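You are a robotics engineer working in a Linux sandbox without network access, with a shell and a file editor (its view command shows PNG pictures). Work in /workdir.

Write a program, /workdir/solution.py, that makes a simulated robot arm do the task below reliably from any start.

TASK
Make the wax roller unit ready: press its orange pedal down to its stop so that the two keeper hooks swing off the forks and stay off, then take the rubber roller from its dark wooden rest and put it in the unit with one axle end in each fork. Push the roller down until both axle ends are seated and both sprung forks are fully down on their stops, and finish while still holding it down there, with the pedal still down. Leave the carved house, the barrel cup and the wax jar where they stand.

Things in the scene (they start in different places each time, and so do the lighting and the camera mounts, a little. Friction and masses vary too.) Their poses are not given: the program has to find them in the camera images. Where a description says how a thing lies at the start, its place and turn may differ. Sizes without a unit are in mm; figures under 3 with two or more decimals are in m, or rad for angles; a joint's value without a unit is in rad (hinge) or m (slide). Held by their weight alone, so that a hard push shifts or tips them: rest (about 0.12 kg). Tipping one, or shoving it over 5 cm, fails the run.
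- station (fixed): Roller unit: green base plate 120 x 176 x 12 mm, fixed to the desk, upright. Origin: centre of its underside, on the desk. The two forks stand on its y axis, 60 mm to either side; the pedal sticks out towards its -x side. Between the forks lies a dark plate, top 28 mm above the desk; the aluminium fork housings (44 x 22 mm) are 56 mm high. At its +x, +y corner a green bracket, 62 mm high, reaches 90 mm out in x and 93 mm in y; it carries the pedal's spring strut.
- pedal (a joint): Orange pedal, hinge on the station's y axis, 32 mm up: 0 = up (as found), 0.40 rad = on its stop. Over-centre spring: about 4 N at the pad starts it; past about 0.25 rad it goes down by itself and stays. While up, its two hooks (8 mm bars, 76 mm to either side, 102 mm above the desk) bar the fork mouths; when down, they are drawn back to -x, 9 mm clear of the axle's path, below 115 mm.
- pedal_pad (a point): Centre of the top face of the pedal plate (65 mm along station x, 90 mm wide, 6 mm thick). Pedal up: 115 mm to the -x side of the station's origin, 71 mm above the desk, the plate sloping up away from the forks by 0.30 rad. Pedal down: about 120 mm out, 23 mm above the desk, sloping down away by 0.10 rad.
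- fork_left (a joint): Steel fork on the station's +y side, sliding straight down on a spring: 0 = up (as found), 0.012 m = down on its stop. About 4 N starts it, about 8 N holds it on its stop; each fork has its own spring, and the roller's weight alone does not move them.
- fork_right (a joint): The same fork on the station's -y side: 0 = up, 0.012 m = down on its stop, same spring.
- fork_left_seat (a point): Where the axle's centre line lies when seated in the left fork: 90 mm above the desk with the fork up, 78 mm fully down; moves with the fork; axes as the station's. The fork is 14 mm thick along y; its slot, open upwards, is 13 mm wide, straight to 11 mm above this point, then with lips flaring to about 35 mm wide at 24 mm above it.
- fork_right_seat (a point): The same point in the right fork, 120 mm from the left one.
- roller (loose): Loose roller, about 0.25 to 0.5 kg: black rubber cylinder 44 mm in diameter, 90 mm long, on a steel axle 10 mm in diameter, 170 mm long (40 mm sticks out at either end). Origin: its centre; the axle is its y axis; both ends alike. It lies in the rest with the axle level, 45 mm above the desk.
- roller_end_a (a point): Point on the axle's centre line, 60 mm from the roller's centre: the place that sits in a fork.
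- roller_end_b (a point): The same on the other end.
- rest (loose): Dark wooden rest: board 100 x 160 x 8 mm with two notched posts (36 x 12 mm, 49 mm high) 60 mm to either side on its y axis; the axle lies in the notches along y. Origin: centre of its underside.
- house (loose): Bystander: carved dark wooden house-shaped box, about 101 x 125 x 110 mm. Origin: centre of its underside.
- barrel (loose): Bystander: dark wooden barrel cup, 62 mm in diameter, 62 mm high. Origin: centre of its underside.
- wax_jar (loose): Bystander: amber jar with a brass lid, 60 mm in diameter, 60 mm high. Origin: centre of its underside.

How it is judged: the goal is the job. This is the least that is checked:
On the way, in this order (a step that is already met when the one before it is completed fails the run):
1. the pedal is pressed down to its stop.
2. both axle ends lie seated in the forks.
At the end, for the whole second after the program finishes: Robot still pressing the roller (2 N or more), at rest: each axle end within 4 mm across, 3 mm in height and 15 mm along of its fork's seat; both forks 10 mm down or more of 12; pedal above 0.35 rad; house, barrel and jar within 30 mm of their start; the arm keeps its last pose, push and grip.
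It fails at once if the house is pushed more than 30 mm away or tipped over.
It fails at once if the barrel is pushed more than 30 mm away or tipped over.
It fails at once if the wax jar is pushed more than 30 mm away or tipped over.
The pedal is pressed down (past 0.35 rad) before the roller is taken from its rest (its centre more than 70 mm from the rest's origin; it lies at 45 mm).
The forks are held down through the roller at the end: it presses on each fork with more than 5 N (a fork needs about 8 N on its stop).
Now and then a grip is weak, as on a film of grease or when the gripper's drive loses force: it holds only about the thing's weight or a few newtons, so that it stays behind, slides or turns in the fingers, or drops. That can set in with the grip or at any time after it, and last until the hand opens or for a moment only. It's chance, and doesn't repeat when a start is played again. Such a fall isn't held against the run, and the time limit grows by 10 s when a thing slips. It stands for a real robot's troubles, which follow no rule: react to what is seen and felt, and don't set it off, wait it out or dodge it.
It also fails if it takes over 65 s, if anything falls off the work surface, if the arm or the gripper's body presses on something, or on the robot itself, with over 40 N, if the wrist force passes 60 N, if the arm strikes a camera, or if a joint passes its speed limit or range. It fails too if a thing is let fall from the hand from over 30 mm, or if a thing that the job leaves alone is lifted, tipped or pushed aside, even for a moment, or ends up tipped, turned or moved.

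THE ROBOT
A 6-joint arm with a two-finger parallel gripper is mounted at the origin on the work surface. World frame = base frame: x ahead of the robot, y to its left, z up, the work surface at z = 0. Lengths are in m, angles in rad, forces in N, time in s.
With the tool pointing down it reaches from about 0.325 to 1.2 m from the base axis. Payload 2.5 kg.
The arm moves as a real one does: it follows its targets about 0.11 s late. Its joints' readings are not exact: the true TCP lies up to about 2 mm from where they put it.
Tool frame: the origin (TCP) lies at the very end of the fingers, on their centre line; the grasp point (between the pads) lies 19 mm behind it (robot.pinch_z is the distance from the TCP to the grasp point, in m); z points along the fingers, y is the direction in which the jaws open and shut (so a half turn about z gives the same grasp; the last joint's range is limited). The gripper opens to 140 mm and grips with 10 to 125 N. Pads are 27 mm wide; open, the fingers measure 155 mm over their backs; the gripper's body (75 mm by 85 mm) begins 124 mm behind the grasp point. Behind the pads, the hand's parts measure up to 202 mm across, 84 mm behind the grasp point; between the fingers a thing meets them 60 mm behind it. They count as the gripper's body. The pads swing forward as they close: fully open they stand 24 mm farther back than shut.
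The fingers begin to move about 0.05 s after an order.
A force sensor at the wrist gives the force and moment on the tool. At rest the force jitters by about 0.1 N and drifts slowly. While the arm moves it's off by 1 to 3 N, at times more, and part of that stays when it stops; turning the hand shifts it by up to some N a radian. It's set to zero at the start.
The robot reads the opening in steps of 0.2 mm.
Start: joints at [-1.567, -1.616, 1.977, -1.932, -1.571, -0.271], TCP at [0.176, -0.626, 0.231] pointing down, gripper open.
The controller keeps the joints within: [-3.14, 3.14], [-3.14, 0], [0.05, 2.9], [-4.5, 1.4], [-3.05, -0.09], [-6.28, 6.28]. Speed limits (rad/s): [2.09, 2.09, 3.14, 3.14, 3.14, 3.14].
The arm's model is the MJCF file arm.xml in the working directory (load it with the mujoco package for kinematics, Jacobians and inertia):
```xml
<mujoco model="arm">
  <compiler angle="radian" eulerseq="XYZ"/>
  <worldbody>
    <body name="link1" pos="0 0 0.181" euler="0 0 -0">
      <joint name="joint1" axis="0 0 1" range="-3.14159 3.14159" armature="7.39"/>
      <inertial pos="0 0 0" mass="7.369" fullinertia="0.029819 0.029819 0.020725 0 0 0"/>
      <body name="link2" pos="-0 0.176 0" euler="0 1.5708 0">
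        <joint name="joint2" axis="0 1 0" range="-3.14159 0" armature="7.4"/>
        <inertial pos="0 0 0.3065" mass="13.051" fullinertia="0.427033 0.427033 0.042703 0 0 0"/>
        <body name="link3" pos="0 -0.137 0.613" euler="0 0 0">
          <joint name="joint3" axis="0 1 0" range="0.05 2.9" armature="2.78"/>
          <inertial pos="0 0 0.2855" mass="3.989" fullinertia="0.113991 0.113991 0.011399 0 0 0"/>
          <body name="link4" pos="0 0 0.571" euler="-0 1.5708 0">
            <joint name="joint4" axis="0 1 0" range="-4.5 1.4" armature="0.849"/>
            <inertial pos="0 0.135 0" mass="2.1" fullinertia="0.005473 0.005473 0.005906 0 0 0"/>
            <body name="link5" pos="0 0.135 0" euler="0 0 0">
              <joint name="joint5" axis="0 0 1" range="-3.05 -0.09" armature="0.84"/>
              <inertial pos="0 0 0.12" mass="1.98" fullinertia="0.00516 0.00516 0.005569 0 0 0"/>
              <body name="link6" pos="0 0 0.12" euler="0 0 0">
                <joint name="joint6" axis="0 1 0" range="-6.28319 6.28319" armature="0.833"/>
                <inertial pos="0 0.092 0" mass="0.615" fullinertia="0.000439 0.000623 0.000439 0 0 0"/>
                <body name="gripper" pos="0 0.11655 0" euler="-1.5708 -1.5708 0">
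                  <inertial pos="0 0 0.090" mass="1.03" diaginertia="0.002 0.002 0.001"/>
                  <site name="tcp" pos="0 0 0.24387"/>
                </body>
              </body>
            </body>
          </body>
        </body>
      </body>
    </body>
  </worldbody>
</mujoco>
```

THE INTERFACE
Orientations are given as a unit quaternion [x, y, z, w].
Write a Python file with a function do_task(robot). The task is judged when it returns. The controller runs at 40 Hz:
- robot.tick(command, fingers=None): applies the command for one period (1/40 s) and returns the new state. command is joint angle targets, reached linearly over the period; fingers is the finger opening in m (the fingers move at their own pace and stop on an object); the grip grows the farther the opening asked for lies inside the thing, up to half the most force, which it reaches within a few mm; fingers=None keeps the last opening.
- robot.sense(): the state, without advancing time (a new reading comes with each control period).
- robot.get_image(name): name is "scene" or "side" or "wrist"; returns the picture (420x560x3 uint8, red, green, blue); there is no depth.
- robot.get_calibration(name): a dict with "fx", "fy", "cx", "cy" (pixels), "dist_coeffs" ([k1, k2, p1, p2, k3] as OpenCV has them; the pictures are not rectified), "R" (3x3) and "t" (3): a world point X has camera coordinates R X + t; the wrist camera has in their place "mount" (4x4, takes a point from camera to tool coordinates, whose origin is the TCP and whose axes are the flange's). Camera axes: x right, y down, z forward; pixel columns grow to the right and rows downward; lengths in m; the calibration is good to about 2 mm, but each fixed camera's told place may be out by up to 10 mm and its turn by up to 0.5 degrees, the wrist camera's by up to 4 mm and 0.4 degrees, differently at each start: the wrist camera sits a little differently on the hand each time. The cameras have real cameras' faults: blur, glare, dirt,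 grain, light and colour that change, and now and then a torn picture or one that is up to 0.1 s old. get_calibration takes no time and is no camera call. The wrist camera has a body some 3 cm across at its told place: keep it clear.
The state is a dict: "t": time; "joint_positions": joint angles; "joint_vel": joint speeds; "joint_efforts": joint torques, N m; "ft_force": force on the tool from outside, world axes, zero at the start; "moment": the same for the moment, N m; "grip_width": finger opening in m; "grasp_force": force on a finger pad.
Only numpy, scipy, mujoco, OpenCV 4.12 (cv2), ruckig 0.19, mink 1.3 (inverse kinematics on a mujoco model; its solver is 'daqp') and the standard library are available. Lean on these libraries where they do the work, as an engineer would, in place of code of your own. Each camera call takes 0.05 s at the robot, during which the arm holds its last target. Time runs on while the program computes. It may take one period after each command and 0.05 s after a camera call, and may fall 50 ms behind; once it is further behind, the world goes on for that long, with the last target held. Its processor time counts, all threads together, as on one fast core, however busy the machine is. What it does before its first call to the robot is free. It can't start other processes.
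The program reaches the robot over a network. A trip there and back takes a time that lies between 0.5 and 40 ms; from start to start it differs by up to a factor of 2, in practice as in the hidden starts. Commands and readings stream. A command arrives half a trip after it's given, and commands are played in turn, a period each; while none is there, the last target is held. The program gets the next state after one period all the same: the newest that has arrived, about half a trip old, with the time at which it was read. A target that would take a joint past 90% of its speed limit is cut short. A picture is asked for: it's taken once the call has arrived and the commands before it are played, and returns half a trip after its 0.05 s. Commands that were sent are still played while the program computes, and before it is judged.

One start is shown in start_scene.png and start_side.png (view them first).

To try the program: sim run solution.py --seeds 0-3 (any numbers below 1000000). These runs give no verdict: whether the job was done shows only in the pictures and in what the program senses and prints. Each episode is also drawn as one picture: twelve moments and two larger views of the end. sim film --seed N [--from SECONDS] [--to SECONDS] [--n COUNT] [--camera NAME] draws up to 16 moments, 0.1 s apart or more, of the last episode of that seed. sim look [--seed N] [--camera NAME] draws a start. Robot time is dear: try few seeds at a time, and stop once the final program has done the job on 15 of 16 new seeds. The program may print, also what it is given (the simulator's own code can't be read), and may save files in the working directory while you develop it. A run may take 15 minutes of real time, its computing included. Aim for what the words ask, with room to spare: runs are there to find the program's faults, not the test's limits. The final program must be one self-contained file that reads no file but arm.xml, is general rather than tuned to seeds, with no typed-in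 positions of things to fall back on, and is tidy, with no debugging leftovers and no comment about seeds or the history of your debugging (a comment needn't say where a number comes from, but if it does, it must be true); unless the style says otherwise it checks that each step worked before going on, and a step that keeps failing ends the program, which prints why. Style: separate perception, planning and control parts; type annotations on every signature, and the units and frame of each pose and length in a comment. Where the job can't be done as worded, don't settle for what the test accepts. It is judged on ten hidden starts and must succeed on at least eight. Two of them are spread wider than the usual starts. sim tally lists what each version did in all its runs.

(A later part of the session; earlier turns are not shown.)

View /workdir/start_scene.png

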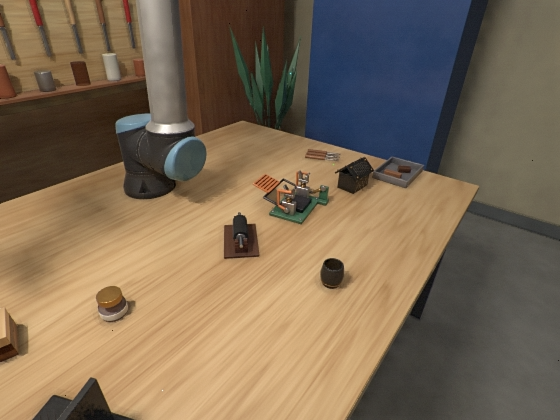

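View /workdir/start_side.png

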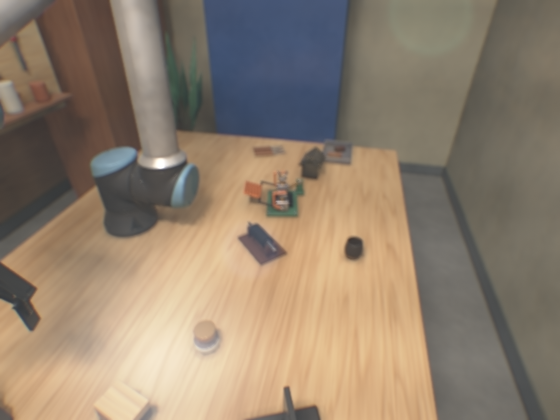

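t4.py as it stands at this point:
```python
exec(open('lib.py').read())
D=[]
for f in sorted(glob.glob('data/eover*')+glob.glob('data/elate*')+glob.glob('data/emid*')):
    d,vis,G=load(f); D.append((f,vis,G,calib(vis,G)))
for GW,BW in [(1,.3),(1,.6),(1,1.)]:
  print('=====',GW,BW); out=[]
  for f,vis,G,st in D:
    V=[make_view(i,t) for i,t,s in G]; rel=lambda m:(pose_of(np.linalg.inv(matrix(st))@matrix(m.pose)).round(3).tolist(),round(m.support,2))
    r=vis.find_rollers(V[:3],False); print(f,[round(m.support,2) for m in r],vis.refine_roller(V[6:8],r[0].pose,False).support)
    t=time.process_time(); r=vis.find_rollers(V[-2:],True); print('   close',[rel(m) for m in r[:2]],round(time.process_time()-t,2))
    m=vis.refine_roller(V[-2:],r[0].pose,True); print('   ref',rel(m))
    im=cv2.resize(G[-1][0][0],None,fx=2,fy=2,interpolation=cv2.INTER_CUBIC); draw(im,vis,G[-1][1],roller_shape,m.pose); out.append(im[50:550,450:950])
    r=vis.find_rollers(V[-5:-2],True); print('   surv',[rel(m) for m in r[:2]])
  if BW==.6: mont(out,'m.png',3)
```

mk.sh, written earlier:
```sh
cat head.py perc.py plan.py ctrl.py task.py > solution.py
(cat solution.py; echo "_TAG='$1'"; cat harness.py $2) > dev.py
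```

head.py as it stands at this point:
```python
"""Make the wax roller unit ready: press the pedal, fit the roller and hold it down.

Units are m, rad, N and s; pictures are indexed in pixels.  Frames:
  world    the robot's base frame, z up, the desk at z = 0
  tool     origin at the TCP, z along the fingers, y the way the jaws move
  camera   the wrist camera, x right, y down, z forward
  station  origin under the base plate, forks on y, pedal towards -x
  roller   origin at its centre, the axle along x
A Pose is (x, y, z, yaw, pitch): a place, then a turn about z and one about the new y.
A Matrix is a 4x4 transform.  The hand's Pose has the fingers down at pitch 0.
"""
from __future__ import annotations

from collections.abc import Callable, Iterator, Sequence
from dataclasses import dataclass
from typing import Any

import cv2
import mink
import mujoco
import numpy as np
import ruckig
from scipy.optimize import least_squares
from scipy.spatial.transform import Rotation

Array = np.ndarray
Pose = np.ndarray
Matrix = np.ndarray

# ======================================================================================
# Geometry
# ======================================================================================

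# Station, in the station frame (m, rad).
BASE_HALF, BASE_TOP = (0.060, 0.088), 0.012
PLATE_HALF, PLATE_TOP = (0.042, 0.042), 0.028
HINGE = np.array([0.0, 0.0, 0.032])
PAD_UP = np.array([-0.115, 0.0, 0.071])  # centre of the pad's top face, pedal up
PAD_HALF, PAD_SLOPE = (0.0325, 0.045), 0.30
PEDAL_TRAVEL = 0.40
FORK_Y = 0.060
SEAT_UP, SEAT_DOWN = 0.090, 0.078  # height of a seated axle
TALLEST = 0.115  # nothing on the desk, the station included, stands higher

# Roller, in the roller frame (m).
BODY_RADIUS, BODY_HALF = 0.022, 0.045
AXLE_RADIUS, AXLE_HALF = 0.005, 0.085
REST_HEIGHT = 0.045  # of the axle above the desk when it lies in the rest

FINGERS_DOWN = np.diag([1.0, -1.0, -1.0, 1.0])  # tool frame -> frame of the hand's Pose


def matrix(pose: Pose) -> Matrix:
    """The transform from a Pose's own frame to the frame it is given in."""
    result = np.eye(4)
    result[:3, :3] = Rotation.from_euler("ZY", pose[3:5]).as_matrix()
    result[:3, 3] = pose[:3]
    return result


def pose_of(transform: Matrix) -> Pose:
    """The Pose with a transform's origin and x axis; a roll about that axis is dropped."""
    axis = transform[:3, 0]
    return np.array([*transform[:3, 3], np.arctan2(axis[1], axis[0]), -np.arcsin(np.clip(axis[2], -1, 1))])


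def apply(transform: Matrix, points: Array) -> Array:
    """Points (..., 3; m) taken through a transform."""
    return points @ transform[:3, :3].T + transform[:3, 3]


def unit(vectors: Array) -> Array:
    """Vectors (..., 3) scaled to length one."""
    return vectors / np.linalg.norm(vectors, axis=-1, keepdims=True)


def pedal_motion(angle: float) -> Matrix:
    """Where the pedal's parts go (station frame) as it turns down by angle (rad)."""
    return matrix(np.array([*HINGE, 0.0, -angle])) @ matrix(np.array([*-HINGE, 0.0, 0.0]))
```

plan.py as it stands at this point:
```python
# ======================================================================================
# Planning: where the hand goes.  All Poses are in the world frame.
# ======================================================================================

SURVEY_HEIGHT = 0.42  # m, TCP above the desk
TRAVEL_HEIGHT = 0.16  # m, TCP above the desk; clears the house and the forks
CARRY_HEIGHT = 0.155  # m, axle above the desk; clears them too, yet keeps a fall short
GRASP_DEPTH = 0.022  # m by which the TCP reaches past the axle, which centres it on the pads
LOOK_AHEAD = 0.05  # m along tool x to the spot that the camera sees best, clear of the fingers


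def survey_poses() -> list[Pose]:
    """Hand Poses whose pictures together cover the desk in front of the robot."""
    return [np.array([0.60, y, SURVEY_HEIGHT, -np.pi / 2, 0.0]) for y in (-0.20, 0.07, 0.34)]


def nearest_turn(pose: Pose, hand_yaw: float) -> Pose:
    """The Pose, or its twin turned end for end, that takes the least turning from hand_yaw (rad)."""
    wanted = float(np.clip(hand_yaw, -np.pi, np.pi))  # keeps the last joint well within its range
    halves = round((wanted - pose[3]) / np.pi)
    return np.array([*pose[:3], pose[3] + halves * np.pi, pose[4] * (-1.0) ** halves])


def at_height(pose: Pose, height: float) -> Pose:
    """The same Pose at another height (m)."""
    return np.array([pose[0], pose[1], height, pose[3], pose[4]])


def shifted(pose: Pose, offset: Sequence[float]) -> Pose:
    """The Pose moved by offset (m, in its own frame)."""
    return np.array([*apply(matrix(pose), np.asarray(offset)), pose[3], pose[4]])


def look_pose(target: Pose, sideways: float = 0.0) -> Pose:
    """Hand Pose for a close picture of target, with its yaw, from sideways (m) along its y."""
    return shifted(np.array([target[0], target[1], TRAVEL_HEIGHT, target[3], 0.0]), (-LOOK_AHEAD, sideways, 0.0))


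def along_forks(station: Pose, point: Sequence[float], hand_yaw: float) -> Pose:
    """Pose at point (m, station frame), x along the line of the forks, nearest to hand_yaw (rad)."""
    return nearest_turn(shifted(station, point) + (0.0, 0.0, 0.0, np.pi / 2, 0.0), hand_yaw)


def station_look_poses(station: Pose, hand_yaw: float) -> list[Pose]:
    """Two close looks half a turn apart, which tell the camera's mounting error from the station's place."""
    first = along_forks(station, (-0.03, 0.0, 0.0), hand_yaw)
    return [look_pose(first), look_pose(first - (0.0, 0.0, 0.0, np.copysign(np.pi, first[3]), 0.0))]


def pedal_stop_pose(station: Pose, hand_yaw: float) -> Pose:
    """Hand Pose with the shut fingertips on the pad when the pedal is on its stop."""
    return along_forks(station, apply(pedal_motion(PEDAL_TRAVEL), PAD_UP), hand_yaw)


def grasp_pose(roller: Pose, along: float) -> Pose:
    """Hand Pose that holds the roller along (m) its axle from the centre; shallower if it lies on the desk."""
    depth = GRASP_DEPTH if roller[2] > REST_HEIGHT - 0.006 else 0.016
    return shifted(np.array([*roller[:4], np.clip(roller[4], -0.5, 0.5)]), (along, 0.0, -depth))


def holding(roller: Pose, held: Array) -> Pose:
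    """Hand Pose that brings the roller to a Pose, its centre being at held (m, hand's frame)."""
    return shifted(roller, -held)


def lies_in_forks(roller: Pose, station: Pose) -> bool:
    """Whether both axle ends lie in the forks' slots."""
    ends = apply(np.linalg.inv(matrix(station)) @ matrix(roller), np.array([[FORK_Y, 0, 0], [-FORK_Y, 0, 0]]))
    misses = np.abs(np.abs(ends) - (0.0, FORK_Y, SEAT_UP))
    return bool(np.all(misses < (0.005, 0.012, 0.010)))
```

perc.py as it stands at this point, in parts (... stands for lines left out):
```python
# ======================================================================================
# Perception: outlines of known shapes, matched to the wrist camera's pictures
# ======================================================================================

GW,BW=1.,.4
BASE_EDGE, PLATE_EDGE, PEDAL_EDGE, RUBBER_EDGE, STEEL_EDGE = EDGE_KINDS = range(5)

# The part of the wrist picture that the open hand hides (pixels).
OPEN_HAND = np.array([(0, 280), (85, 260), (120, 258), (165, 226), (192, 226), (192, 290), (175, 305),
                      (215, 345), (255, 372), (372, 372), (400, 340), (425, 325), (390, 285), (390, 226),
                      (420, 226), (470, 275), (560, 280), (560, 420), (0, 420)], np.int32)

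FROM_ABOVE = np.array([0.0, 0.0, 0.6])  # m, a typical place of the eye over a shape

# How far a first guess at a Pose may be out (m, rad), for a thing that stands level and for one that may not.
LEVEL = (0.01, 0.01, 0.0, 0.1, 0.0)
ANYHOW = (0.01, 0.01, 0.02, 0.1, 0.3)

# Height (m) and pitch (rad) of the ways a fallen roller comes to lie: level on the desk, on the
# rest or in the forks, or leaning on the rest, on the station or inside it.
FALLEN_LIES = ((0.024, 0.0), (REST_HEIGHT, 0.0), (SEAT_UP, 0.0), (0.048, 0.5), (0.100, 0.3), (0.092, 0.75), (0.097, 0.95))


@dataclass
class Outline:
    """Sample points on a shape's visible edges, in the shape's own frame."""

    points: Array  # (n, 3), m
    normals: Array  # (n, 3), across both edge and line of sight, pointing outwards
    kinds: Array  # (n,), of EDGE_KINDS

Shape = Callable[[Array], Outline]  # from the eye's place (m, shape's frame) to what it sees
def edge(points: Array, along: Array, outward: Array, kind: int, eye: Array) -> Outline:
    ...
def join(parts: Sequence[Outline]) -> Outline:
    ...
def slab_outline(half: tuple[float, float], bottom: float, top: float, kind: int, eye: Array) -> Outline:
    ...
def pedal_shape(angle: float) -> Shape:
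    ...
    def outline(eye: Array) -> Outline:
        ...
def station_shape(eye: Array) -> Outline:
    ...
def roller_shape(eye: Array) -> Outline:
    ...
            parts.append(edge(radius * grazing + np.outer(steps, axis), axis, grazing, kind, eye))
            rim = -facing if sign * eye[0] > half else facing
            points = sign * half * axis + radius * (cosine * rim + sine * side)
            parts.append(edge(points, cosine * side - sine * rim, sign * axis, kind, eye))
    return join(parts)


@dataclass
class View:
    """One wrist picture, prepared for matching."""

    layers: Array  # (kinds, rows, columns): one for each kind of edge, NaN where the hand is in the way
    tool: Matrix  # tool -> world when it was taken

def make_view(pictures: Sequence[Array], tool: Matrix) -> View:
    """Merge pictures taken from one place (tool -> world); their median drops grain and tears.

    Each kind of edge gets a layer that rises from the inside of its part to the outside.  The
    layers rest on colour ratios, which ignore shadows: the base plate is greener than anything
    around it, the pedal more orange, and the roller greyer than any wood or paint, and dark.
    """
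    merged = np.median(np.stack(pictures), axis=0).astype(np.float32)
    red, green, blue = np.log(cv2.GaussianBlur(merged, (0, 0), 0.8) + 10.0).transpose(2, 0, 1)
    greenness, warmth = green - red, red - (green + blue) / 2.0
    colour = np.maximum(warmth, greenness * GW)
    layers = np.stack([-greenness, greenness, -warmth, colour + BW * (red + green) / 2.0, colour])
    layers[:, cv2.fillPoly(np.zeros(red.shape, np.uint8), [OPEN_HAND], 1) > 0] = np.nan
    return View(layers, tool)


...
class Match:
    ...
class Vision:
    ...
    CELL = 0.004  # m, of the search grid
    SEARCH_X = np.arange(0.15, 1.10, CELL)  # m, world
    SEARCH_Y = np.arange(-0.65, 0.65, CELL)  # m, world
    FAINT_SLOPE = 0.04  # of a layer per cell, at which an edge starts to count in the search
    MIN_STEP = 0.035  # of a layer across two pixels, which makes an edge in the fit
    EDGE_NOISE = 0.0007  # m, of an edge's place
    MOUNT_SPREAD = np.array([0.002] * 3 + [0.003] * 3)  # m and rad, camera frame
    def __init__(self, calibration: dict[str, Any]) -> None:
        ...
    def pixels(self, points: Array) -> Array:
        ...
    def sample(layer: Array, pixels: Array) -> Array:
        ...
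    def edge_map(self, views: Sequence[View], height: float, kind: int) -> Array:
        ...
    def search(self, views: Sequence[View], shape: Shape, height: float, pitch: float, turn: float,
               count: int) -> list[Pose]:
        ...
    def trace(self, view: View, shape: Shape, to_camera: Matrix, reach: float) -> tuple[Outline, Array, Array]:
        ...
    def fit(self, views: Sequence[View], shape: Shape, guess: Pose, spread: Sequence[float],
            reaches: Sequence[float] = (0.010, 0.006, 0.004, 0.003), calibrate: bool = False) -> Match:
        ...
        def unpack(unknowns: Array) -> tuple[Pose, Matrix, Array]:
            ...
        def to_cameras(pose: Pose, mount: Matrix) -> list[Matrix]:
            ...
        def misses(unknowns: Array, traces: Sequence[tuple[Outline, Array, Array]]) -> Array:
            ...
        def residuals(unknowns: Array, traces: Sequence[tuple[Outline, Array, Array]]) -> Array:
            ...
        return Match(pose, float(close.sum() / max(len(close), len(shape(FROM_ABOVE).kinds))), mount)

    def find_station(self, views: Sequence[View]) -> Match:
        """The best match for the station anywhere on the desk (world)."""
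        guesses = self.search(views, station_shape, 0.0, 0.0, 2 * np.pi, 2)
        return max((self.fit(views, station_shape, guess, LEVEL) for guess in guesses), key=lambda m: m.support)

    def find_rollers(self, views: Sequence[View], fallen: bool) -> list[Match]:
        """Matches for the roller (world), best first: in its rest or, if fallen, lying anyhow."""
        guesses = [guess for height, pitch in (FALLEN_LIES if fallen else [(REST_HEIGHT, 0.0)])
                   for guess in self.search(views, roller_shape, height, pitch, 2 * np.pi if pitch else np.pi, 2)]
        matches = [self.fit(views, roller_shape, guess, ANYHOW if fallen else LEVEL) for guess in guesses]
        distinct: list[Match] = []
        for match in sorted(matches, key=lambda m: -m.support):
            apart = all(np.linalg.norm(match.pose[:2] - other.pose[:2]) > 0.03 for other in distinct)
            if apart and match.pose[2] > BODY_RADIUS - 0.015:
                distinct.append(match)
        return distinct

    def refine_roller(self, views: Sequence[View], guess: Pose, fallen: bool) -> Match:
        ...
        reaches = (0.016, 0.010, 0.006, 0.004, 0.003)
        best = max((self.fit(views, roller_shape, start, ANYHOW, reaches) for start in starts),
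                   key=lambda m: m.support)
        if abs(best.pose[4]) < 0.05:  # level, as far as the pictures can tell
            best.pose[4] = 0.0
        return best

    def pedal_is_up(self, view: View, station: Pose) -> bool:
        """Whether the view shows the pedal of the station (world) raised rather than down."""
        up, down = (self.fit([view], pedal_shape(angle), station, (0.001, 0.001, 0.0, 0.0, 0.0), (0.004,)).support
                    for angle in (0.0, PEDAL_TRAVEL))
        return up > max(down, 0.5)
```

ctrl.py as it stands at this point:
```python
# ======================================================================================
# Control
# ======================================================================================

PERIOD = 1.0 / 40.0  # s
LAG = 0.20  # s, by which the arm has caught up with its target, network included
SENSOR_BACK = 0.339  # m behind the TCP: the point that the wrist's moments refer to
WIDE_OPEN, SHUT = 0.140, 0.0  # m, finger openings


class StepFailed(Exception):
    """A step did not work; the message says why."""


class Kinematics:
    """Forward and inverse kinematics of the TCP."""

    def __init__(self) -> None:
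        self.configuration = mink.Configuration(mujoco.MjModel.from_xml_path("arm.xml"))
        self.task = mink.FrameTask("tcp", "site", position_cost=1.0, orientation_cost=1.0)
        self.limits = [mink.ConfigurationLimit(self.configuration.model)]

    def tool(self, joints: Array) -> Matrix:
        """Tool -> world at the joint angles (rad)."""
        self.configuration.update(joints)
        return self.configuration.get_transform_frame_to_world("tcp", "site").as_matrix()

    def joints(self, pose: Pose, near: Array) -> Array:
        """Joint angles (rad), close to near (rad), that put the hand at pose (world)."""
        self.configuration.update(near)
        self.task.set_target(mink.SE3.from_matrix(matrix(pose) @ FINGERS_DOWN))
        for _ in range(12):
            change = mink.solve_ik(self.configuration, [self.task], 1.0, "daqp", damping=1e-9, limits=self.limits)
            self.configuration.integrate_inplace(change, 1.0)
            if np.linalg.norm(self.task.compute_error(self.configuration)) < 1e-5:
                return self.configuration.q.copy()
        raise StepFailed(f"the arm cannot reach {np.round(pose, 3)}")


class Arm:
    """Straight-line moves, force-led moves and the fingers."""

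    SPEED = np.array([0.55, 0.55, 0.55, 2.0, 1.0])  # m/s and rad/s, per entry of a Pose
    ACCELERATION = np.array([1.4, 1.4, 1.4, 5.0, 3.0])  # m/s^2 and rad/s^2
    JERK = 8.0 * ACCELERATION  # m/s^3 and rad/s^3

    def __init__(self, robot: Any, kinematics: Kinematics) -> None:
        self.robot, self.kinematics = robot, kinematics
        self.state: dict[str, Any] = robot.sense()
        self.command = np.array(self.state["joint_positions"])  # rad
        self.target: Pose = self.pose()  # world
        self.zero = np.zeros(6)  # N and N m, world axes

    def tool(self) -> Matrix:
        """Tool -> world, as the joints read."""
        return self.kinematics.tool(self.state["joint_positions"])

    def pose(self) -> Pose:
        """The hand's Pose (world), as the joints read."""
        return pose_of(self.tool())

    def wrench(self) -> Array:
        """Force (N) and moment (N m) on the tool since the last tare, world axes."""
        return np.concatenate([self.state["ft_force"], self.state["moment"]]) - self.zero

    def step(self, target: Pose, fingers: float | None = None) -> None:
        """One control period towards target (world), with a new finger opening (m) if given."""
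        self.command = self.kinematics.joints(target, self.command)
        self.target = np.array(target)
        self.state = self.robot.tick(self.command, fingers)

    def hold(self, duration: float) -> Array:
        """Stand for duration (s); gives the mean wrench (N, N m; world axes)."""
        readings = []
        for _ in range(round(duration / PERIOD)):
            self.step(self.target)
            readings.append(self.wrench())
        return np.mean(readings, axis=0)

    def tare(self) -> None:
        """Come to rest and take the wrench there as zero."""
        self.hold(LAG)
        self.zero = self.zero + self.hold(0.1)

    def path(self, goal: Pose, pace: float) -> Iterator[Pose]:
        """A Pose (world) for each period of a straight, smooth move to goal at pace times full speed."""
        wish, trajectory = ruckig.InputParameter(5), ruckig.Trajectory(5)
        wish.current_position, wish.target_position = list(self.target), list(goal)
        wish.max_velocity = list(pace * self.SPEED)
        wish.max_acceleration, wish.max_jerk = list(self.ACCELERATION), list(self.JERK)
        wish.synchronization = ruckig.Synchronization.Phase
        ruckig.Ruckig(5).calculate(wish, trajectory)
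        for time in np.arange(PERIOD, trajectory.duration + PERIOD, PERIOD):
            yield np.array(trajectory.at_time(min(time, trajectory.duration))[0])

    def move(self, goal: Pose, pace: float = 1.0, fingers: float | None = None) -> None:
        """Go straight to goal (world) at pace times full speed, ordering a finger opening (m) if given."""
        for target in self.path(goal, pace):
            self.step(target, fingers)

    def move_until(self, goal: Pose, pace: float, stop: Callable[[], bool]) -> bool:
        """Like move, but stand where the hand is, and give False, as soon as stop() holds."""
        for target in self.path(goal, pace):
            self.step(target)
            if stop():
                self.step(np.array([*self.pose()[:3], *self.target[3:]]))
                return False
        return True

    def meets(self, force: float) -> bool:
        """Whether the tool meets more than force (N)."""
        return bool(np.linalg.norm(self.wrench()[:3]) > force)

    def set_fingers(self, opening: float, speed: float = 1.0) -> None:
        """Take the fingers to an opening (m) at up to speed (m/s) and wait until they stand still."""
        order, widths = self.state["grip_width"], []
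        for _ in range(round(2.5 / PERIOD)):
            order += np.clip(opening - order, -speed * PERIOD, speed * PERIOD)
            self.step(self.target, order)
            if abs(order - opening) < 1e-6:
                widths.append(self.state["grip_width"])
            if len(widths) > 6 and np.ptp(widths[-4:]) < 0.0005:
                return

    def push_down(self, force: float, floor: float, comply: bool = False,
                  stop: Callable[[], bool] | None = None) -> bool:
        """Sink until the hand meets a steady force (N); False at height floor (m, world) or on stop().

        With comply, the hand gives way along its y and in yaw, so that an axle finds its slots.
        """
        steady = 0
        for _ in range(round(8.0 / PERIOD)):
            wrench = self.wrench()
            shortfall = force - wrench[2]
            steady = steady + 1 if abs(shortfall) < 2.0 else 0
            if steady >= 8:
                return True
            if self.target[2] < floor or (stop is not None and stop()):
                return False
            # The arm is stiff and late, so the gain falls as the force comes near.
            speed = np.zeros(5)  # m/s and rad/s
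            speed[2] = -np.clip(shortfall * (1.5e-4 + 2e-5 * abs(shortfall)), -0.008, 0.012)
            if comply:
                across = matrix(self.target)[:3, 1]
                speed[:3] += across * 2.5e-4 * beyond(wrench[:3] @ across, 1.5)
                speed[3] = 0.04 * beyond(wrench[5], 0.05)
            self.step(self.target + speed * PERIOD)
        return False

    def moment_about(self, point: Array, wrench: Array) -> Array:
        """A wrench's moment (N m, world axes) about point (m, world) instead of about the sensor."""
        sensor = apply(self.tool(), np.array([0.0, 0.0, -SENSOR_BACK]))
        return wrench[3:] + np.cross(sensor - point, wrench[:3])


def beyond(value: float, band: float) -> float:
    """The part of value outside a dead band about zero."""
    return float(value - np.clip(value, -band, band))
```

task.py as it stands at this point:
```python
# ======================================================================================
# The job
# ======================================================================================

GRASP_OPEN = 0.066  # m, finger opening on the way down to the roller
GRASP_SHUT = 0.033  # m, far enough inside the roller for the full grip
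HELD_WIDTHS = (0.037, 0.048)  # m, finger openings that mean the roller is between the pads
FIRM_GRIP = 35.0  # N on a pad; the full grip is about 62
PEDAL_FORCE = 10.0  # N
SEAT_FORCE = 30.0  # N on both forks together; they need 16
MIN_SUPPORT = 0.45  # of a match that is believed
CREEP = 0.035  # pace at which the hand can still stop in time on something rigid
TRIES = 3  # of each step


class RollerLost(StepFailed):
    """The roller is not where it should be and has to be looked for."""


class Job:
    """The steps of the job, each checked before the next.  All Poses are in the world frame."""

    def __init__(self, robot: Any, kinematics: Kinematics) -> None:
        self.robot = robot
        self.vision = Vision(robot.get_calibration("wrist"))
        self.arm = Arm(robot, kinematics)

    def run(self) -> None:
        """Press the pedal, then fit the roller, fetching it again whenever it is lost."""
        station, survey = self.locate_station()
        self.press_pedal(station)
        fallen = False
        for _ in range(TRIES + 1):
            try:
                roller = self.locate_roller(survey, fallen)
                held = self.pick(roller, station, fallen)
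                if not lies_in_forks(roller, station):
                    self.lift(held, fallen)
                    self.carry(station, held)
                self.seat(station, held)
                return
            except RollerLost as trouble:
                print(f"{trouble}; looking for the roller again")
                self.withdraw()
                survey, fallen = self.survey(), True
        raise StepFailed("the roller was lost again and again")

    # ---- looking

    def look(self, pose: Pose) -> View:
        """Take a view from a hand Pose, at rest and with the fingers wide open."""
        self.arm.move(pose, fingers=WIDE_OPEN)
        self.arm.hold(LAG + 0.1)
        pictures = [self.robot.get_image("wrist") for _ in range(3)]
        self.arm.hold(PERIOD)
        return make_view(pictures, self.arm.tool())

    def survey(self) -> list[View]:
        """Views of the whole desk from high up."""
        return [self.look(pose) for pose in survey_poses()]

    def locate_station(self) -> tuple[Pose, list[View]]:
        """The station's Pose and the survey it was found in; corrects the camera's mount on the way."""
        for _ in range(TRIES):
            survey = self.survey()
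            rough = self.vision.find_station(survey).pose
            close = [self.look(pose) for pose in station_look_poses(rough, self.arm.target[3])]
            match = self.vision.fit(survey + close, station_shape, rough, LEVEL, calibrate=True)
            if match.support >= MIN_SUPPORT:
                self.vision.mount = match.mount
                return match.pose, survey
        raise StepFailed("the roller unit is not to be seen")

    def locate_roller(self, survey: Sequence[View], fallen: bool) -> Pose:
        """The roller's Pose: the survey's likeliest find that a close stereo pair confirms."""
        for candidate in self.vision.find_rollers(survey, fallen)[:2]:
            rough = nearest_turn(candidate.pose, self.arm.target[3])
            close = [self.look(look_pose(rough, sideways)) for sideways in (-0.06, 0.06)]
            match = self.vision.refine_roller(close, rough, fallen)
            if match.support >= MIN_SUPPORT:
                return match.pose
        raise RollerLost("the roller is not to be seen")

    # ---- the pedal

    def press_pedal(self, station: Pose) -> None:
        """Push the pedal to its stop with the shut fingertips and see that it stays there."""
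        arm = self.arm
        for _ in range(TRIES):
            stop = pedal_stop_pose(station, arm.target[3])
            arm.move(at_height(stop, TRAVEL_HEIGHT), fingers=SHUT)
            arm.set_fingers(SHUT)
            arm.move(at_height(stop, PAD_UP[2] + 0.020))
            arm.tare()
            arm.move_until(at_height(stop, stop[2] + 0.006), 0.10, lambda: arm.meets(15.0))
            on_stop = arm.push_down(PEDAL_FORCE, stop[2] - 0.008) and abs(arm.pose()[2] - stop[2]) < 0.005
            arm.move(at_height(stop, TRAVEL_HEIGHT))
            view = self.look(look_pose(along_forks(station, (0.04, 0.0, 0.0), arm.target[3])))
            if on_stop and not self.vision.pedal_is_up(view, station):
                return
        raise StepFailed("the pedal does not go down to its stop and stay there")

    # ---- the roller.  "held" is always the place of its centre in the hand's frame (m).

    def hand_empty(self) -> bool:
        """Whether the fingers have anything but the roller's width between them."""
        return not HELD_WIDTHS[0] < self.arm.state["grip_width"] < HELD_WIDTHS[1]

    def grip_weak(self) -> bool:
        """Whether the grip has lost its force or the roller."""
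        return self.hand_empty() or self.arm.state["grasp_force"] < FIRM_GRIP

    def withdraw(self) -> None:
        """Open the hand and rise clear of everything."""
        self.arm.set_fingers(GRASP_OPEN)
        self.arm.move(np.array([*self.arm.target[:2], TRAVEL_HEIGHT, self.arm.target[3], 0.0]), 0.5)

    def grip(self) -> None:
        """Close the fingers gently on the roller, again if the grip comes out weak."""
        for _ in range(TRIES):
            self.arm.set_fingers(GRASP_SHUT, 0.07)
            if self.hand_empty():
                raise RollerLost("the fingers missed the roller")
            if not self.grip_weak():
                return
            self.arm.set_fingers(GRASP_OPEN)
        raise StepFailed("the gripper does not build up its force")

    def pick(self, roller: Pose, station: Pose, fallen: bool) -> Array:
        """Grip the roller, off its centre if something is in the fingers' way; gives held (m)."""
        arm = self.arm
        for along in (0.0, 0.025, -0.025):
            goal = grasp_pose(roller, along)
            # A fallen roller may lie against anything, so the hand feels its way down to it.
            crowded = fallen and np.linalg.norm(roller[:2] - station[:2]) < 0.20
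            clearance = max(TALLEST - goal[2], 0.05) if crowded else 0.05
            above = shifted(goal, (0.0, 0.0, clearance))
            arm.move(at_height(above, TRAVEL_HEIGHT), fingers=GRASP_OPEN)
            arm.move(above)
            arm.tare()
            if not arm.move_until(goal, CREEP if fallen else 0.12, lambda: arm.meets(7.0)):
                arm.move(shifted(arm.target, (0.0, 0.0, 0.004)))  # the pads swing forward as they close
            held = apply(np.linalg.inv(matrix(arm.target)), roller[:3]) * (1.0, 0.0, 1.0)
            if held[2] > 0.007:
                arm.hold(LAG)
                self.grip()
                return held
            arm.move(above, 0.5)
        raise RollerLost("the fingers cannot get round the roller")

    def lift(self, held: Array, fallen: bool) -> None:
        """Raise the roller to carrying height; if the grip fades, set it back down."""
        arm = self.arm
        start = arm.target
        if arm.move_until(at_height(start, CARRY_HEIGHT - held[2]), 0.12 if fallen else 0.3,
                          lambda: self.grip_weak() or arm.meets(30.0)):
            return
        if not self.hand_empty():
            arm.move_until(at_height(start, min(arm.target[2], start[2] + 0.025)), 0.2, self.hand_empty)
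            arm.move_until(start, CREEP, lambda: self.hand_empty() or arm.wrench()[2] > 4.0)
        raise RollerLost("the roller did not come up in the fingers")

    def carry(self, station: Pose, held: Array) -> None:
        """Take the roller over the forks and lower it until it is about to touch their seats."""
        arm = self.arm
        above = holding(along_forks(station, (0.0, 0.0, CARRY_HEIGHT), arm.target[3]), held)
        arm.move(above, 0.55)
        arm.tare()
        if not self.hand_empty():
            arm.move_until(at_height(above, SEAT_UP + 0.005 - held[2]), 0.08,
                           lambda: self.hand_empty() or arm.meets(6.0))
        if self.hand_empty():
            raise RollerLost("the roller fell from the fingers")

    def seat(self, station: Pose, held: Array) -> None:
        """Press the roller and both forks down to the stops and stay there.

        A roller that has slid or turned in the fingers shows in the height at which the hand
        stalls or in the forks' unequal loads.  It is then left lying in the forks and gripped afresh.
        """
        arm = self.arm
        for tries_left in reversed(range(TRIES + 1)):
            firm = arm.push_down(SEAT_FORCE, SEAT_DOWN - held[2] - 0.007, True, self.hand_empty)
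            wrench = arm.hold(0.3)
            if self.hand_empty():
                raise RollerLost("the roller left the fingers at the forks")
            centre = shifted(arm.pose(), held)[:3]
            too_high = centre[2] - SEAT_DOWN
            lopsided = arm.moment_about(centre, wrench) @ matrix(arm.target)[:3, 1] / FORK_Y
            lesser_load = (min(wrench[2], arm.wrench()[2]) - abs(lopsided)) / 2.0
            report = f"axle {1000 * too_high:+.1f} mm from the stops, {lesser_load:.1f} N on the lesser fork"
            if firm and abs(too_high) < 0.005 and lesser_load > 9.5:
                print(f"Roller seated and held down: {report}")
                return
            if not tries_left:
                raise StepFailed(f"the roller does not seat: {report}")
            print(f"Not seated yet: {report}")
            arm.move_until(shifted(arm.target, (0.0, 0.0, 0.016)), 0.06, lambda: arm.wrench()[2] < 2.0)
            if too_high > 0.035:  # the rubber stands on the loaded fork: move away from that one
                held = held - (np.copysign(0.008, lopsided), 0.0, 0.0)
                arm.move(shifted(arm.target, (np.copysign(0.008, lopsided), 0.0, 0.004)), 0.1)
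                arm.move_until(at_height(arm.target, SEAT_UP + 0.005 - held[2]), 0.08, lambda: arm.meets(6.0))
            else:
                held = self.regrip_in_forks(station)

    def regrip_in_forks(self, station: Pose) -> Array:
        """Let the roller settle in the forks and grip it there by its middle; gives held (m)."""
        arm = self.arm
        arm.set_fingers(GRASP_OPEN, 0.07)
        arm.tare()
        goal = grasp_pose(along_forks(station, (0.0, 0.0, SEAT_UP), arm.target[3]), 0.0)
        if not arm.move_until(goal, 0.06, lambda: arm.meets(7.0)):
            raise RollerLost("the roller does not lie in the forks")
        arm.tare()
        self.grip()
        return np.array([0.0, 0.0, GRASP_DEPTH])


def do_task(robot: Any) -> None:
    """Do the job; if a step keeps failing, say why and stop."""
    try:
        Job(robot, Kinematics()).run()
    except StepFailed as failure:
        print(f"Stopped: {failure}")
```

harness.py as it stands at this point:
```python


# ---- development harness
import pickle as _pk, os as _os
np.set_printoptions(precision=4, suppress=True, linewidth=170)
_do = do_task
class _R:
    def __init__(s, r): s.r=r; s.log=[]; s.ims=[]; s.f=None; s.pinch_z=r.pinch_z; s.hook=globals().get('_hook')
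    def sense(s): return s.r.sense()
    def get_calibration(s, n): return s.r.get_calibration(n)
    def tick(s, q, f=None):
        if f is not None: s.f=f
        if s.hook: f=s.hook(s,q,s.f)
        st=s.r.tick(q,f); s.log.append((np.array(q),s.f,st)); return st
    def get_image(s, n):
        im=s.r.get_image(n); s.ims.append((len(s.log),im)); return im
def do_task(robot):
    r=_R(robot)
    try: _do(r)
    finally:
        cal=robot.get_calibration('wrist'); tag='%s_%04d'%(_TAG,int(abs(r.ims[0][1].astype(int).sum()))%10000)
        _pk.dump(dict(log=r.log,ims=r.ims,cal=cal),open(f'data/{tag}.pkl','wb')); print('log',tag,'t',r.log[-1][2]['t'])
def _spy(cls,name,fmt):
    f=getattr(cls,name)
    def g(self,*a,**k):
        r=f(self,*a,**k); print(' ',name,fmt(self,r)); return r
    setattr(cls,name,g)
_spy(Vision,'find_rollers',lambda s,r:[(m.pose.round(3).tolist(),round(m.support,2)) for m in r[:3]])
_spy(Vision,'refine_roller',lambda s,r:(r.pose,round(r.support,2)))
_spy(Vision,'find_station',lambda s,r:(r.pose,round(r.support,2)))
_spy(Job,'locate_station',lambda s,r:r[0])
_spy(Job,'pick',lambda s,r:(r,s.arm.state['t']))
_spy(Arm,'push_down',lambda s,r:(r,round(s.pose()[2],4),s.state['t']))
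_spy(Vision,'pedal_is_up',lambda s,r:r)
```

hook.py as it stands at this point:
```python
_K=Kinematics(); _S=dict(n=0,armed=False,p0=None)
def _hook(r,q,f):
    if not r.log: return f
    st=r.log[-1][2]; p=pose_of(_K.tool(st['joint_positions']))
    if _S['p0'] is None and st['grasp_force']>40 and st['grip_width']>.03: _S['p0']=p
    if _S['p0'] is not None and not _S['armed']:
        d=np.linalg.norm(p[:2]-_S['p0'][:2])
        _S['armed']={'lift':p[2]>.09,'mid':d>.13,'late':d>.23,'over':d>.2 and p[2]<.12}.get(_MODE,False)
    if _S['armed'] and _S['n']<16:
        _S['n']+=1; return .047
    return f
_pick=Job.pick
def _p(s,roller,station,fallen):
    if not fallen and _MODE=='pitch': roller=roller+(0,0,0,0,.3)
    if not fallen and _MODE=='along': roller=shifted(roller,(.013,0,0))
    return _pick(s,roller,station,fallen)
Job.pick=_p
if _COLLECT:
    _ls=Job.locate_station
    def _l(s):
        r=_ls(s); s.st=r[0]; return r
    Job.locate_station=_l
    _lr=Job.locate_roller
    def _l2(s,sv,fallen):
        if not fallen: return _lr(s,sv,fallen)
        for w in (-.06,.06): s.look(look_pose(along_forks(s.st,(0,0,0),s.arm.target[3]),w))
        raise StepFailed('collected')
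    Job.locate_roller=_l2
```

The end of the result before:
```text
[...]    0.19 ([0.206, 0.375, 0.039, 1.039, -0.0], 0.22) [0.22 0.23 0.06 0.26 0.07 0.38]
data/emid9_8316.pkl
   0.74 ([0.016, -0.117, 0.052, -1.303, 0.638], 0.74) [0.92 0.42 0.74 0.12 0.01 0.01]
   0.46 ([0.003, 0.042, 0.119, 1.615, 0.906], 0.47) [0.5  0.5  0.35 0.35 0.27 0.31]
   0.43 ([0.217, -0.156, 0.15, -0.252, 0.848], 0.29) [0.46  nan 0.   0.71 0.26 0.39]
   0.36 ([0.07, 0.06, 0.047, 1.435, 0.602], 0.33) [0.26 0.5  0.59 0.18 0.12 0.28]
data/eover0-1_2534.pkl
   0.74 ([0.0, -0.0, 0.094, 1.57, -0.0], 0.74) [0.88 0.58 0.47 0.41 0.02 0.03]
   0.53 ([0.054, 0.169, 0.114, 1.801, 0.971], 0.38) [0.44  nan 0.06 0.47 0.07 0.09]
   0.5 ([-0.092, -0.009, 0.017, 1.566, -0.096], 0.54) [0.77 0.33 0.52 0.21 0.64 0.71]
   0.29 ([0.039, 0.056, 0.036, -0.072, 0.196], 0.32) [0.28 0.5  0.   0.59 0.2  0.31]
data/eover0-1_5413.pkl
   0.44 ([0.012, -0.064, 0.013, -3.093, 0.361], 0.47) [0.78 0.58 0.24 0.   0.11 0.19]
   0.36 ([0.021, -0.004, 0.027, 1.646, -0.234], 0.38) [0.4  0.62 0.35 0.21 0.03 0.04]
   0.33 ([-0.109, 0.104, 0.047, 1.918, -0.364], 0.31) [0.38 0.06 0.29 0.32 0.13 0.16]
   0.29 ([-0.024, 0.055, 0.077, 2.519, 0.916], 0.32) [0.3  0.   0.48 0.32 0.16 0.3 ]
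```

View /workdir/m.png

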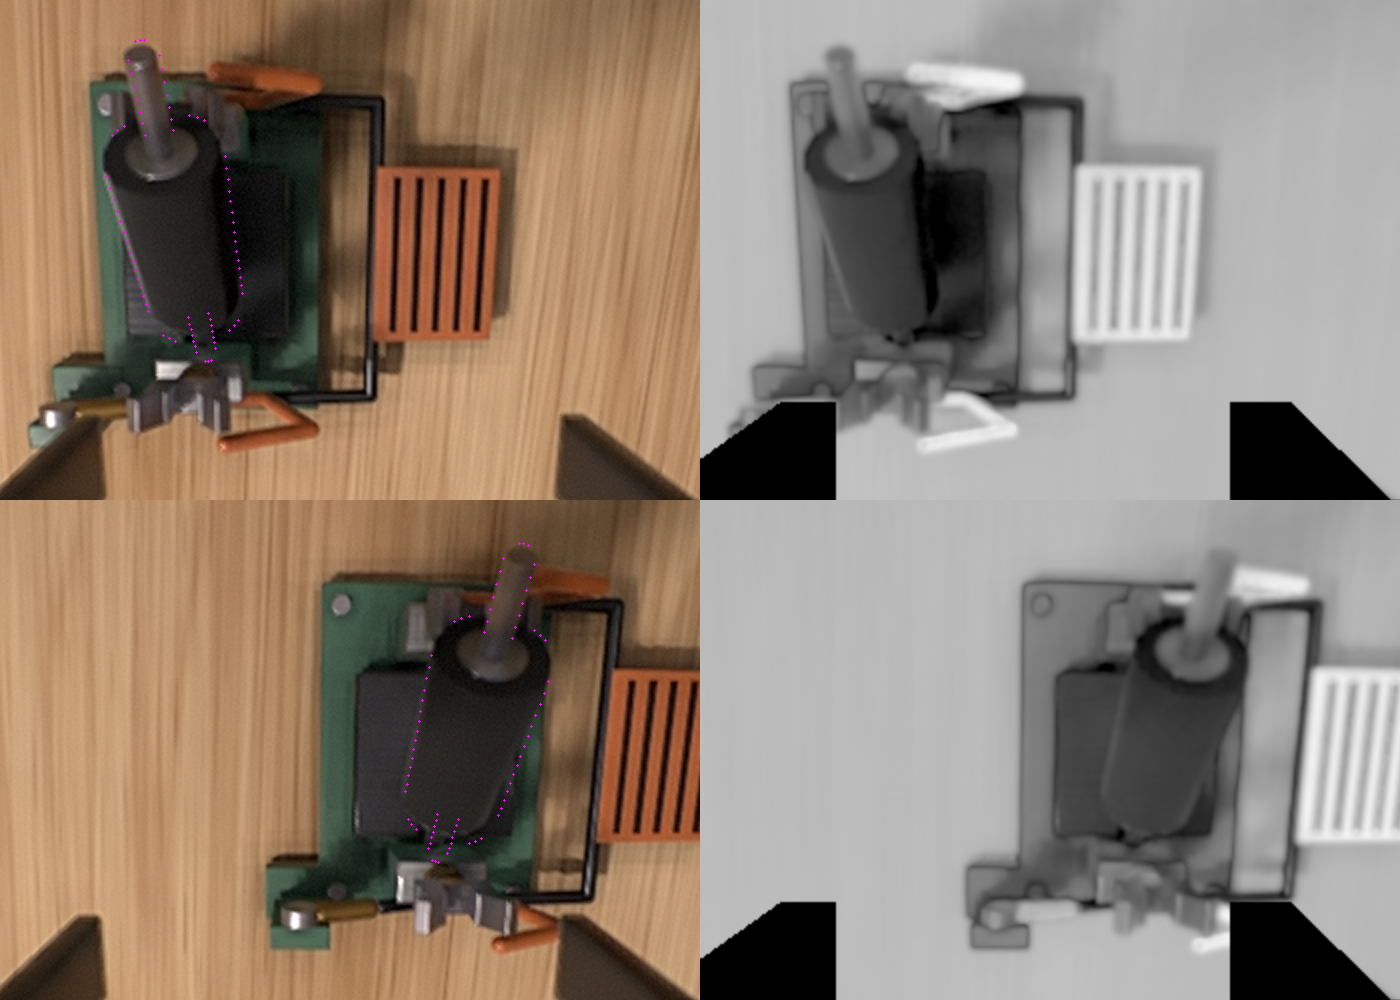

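```bash
cd /workdir; python - <<'E'
def rep(s,a,b):
    assert a in s,a
    return s.replace(a,b)
s=open('head.py').read()
s=rep(s,'''def pedal_motion''','''def shifted(pose: Pose, offset: Sequence[float] | Array) -> Pose:
    """The Pose moved by offset (m, in its own frame)."""
    return np.array([*apply(matrix(pose), np.asarray(offset)), pose[3], pose[4]])


def pedal_motion''')
open('head.py','w').write(s)

s=open('plan.py').read()
a=s.index('def shifted'); b=s.index('def look_pose'); s=s[:a]+s[b:]
s=rep(s,"TRAVEL_HEIGHT = 0.16  # m, TCP above the desk; clears the house and the forks","TRAVEL_HEIGHT = 0.17  # m, TCP above the desk; clears the house, the forks and a roller on them")
s=rep(s,"clears them too, yet keeps a fall short","clears house and forks, yet keeps a fall short")
s=rep(s,"-0.5, 0.5)","-0.8, 0.8)")
open('plan.py','w').write(s)

s=open('perc.py').read()
s=rep(s,"GW,BW=1.,.4\n","")
s=rep(s,"greenness * GW)","2.0 * (greenness - 0.15))  # a faint green is only the light's tint")
s=rep(s,"BW * (red + green) / 2.0","0.18 * (red + green)")
a=s.index("# Height (m) and pitch (rad) of the ways"); b=s.index("\n\n@dataclass\nclass Outline")
s=s[:a]+'''# Height (m) and pitch (rad) of the ways a fallen roller lies: on the desk, on the rest, or leaning.
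FALLEN_LIES = ((0.024, 0.0), (REST_HEIGHT, 0.0), (0.040, 0.35), (0.056, 0.65))
# The ways it lies on the station: shift towards one fork (m), height (m), rise towards that fork (rad).
SEATED = (0.0, SEAT_UP, 0.0)
PERCHED = (0.014, 0.114, 0.32)  # one end in its slot, the rubber on the other fork's lips
LEANING = (0.012, 0.094, 0.76)  # one end on the dark plate, the rubber against a fork's lips
'''+s[b:]
s=rep(s,'''@dataclass
class View:''','''def on_station(station: Pose, lie: tuple[float, float, float], sunk: float = 0.0) -> list[Pose]:
    """The roller's Poses (world) for a lie on the station (world), with the forks sunk (m) so far."""
    shift, height, rise = lie
    return [shifted(station, (0.0, side * shift, height - sunk)) + (0.0, 0.0, 0.0, np.pi / 2, -side * rise)
            for side in ((1.0, -1.0) if shift else (1.0,))]


@dataclass
class View:''')
a=s.index("    def find_rollers"); b=s.index("    def pedal_is_up")
s=s[:a]+'''    def find_resting_roller(self, views: Sequence[View]) -> list[Match]:
        """Matches (world) for the roller lying in its rest, best first."""
        guesses = self.search(views, roller_shape, REST_HEIGHT, 0.0, np.pi, 2)
        return sorted((self.fit(views, roller_shape, guess, LEVEL) for guess in guesses), key=lambda m: -m.support)

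    def find_fallen_roller(self, views: Sequence[View], station: Pose) -> list[Match]:
        """Matches (world) for the roller lying anyhow, on the station (world) or off it, best first."""
        guesses = [guess for lie in (SEATED, PERCHED, LEANING) for guess in on_station(station, lie)]
        for height, pitch in FALLEN_LIES:
            guesses += self.search(views, roller_shape, height, pitch, 2 * np.pi if pitch else np.pi, 3)
        matches = [self.fit(views, roller_shape, guess, ANYHOW) for guess in guesses]
        distinct: list[Match] = []
        for match in sorted(matches, key=lambda m: -m.support):
            apart = all(np.linalg.norm(match.pose[:2] - other.pose[:2]) > 0.03 for other in distinct)
            if apart and match.support > 0.35 and self.looks_like_rubber(views, match.pose):
                distinct.append(match)
        return distinct

    def refine_fallen_roller(self, views: Sequence[View], guess: Pose) -> Match:
        """The roller (world) from a close stereo pair, its height and pitch included."""
        starts = [guess + (0.0, 0.0, rise, 0.0, tilt) for rise in (-0.008, 0.0, 0.008) for tilt in (-0.15, 0.0, 0.15)]
        best = max((self.fit(views, roller_shape, start, ANYHOW) for start in starts), key=lambda m: m.support)
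        if abs(best.pose[4]) < 0.05:  # level, as far as the pictures can tell
            best.pose[4] = 0.0
        return best

    def looks_like_rubber(self, views: Sequence[View], roller: Pose) -> bool:
        """Whether the body of a roller at this Pose (world) would be above the desk and show one even grey."""
        patch = np.array([[(x, y, 0.0) for x in np.linspace(-0.025, 0.025, 9) for y in (-0.012, 0.0, 0.012)]])
        seen = [self.sample(view.layers[STEEL_EDGE],
                            self.pixels(apply(np.linalg.inv(view.tool @ self.mount) @ matrix(roller), patch)))
                for view in views]
        ranges = [np.percentile(colour, (10, 90)) for colour in seen if np.isfinite(colour).all()]
        return roller[2] > BODY_RADIUS - 0.010 and any(high - low < 0.10 and high < 0.30 for low, high in ranges)

    def roller_is_perched(self, view: View, station: Pose) -> bool:
        """Whether a view of the pressed roller shows its rubber on a fork of the station (world)."""
        seated = on_station(station, SEATED, SEAT_UP - SEAT_DOWN)[0]
        seated_fits = [self.fit([view], roller_shape, shifted(seated, (along, 0.0, 0.0)),
                                (0.001, 0.001, 0.001, 0.005, 0.0), (0.004, 0.003))
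                       for along in (-0.005, 0.0, 0.005)]
        perched_fits = [self.fit([view], roller_shape, guess, (0.002, 0.002, 0.002, 0.005, 0.03), (0.006, 0.004, 0.003))
                        for guess in on_station(station, PERCHED, SEAT_UP - SEAT_DOWN)]
        print('   perch', [round(m.support,2) for m in seated_fits+perched_fits])
        return max(m.support for m in perched_fits) > max(m.support for m in seated_fits) + 0.05

'''+s[b:]
open('perc.py','w').write(s)

s=open('ctrl.py').read()
s=rep(s,"-0.008, 0.012)","-0.006, 0.006)")
open('ctrl.py','w').write(s)

s=open('task.py').read()
a=s.index("        fallen = False\n"); b=s.index("    # ---- looking")
s=s[:a]+'''        roller = self.locate_resting_roller(survey)
        for attempt in range(TRIES + 1):
            site, fallen = roller, attempt > 0
            try:
                if not lies_in_forks(roller, station):
                    held = self.pick(roller, station, fallen)
                    self.lift(held, fallen)
                    site = along_forks(station, (0.0, 0.0, 0.0), self.arm.target[3])
                    self.carry(station, held)
                else:
                    held = self.pick(np.array([*roller[:2], SEAT_UP, roller[3], 0.0]), station, fallen)
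                self.seat(station, held)
                return
            except RollerLost as trouble:
                print(f"Fetching the roller again: {trouble}")
                self.withdraw()
                roller = self.locate_fallen_roller(site, station)
        raise StepFailed("the roller was lost again and again")

'''+s[b:]
s=rep(s,'''        self.arm.hold(LAG + 0.1)
        pictures''','''        self.arm.hold(LAG + 0.1)
        return self.view()

    def view(self) -> View:
        """Take a view from where the hand stands."""
        pictures''')
s=rep(s,'''    def locate_station''','''    def stereo(self, target: Pose) -> list[View]:
        """Two close views of target, from either side of its x axis."""
        turned = nearest_turn(target, self.arm.target[3])
        return [self.look(look_pose(turned, sideways)) for sideways in (-0.06, 0.06)]

    def locate_station''')
a=s.index("    def locate_roller"); b=s.index("    # ---- the pedal")
s=s[:a]+'''    def locate_resting_roller(self, survey: Sequence[View]) -> Pose:
        """The roller's Pose in its rest: the survey's likeliest find that a close look confirms."""
        for attempt in range(2):
            for candidate in self.vision.find_resting_roller(self.survey() if attempt else survey):
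                match = self.vision.fit(self.stereo(candidate.pose), roller_shape, candidate.pose, LEVEL)
                if match.support >= MIN_SUPPORT:
                    return nearest_turn(match.pose, self.arm.target[3])
        raise StepFailed("the roller is not to be seen in its rest")

    def locate_fallen_roller(self, site: Pose, station: Pose) -> Pose:
        """The lost roller's Pose: sought near the site of the loss, then all over the desk."""
        for attempt in range(TRIES):
            views = self.survey() if attempt else self.stereo(site)
            for candidate in self.vision.find_fallen_roller(views, station)[:2]:
                close = self.stereo(candidate.pose)
                match = self.vision.refine_fallen_roller(close, candidate.pose)
                if match.support >= MIN_SUPPORT and self.vision.looks_like_rubber(close, match.pose):
                    return nearest_turn(match.pose, self.arm.target[3])
        raise StepFailed("the lost roller is not to be seen")

'''+s[b:]
s=rep(s,"MIN_SUPPORT = 0.45","MIN_SUPPORT = 0.48")
s=rep(s,"SEAT_FORCE = 30.0","SEAT_FORCE = 29.0")
s=rep(s,"max(TALLEST - goal[2], 0.05) if","max((TALLEST - goal[2]) / np.cos(goal[4]), 0.05) if")
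s=rep(s,'''        if arm.move_until(at_height(start, CARRY_HEIGHT - held[2]), 0.12 if fallen else 0.3,
                          lambda: self.grip_weak() or arm.meets(30.0)):''','''        top = at_height(start, CARRY_HEIGHT - held[2] + BODY_HALF * abs(np.sin(start[4])))
        if arm.move_until(top, 0.15 if fallen else 0.3, lambda: self.grip_weak() or arm.meets(30.0)):''')
s=rep(s,"lower it until it is about to touch their seats","lower it on to their springs")
s=rep(s,'''            arm.move_until(at_height(above, SEAT_UP + 0.005 - held[2]), 0.08,
                           lambda: self.hand_empty() or arm.meets(6.0))''','''            arm.move_until(at_height(above, SEAT_UP - 0.003 - held[2]), 0.08,
                           lambda: self.hand_empty() or arm.meets(12.0))''')
s=rep(s,'''            if firm and abs(too_high) < 0.005 and lesser_load > 9.5:
                print(f"Roller seated and held down: {report}")
                return
''','''            if firm and not perched and abs(too_high) < 0.005 and lesser_load > 9.0:
                print(f"Roller seated and held down: {report}")
                return
''')
s=rep(s,'''            wrench = arm.hold(0.3)
''','''            perched = self.vision.roller_is_perched(self.view(), station)
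            wrench = arm.hold(0.25)
''')
a=s.index("            if too_high > 0.035"); b=s.index("    def regrip_in_forks")
s=s[:a]+'''            if perched or too_high > 0.020:
                raise RollerLost("it sits on top of a fork")
            held = self.regrip_in_forks(station)

'''+s[b:]
open('task.py','w').write(s)
s=open('harness.py').read()
s=rep(s,"_spy(Vision,'find_rollers',","_spy(Vision,'find_resting_roller',lambda s,r:[(m.pose.round(3).tolist(),round(m.support,2)) for m in r[:3]])\n_spy(Vision,'find_fallen_roller',").replace("'refine_roller'","'refine_fallen_roller'")
open('harness.py','w').write(s)
s=open('hook.py').read(); open('hook.py','w').write(s[:s.index('if _COLLECT')])
E
sh mk.sh x; cat > t4.py <<'E'
exec(open('lib.py').read())
for f in sorted(glob.glob('data/e*')+glob.glob('data/[ab]_*')):
    d,vis,G=load(f); st=calib(vis,G)
    V=[make_view(i,t) for i,t,s in G]; rel=lambda m:(pose_of(np.linalg.inv(matrix(st))@matrix(m.pose)).round(3).tolist(),round(m.support,2))
    r=vis.find_resting_roller(V[:3]); m=vis.fit(V[6:8],roller_shape,r[0].pose,LEVEL); print(f,[round(m.support,2) for m in r],round(m.support,2),m.pose,vis.looks_like_rubber(V[6:8],m.pose))
    if f[5:7]=='a_': print(vis.roller_is_perched(V[-1],st))
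    if f[5:9] not in('eove','elat','emid','elif'): continue
    t=time.process_time(); r=vis.find_fallen_roller(V[-2:],st); print('   close',[rel(m) for m in r[:3]],round(time.process_time()-t,2))
    if r: t=time.process_time(); m=vis.refine_fallen_roller(V[-2:],r[0].pose); print('   ref',rel(m),round(time.process_time()-t,2))
    r=vis.find_fallen_roller(V[-5:-2],st); print('   surv',[rel(m) for m in r[:3]])
E
python t4.py
```

```text
data/a_2534.pkl [0.76, 0.26] 0.89 [ 0.5042 -0.0203  0.045   1.6927  0.    ] True
   perch [0.66, 0.63, 0.61, 0.22, 0.18]
False
data/a_5413.pkl [0.77, 0.16] 0.82 [0.6433 0.2581 0.045  1.7072 0.    ] True
   perch [0.43, 0.53, 0.46, 0.26, 0.14]
False
data/b_1910.pkl [0.76, 0.18] 0.89 [0.5574 0.0998 0.045  1.2264 0.    ] True
data/b_5059.pkl [0.77, 0.31] 0.85 [ 0.6559 -0.2672  0.045   1.0564  0.    ] True
data/b_6751.pkl [0.72, 0.16] 0.77 [0.498  0.0998 0.045  0.8554 0.    ] True
data/b_7158.pkl [0.83, 0.36] 0.88 [ 0.6243 -0.1383  0.045   1.833   0.    ] True
data/b_8677.pkl [0.84, 0.24] 0.95 [ 0.4422 -0.1506  0.045   1.215   0.    ] True
data/b_9130.pkl [0.82, 0.22] 0.9 [0.6039 0.2033 0.045  1.3263 0.    ] True
data/ealong12_6978.pkl [0.88, 0.18] 0.83 [ 0.4989 -0.0694  0.045   1.4872  0.    ] True
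data/elate3-4_1910.pkl [0.78, 0.17] 0.86 [0.5574 0.0997 0.045  1.2262 0.    ] True
   close [([0.001, -0.005, 0.093, 1.57, 0.008], 0.65)] 1.2
   ref ([0.001, -0.005, 0.093, 1.57, -0.0], 0.65) 0.23
   surv [([0.001, -0.004, 0.089, 1.559, 0.086], 0.65)]
data/elate3-4_8677.pkl [0.83, 0.24] 0.94 [ 0.4422 -0.1506  0.045   1.215   0.    ] True
   close [([0.001, -0.01, 0.099, 1.602, 0.783], 0.45)] 1.17
   ref ([0.001, -0.01, 0.1, 1.603, 0.782], 0.47) 0.31
   surv [([-0.019, 0.005, 0.04, 1.757, 0.677], 0.43), ([0.164, 0.31, 0.05, 2.194, 0.475], 0.39)]
data/elift8_0522.pkl [0.87, 0.16] 0.89 [0.6387 0.1505 0.045  1.5266 0.    ] True
   close [([0.193, 0.342, 0.047, 1.351, 0.004], 0.9)] 0.86
   ref ([0.193, 0.342, 0.047, 1.35, -0.0], 0.9) 0.17
   surv [([0.193, 0.343, 0.044, 1.346, 0.034], 0.85), ([0.243, 0.663, 0.057, 1.571, 0.146], 0.49)]
data/emid9_8316.pkl [0.75, 0.18] 0.84 [ 0.6356 -0.201   0.045   2.1405  0.    ] True
   close [([0.016, -0.117, 0.053, -1.305, 0.646], 0.73)] 0.99
   ref ([0.016, -0.117, 0.053, -1.305, 0.646], 0.73) 0.18
   surv [([0.016, -0.117, 0.051, -1.303, 0.644], 0.71)]
data/eover0-1_2534.pkl [0.75, 0.26] 0.85 [ 0.5042 -0.0202  0.045   1.6914  0.    ] True
   close [([0.0, -0.0, 0.096, 1.58, 0.027], 0.69)] 1.04
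   ref ([0.0, 0.0, 0.096, 1.583, -0.0], 0.72) 0.22
   surv [([0.001, 0.0, 0.089, 1.566, -0.013], 0.57)]
data/eover0-1_5413.pkl [0.78, 0.16] 0.8 [0.6433 0.258  0.045  1.7057 0.    ] True
   close [([0.012, -0.065, 0.013, -3.112, 0.207], 0.48)] 1.06
   ref ([0.012, -0.065, 0.012, -3.103, 0.361], 0.5) 0.21
   surv [([-0.041, 0.467, 0.047, -1.145, 0.028], 0.8)]
data/epitch11_8970.pkl [0.78, 0.4] 0.88 [0.6481 0.1223 0.045  1.0693 0.    ] True
```

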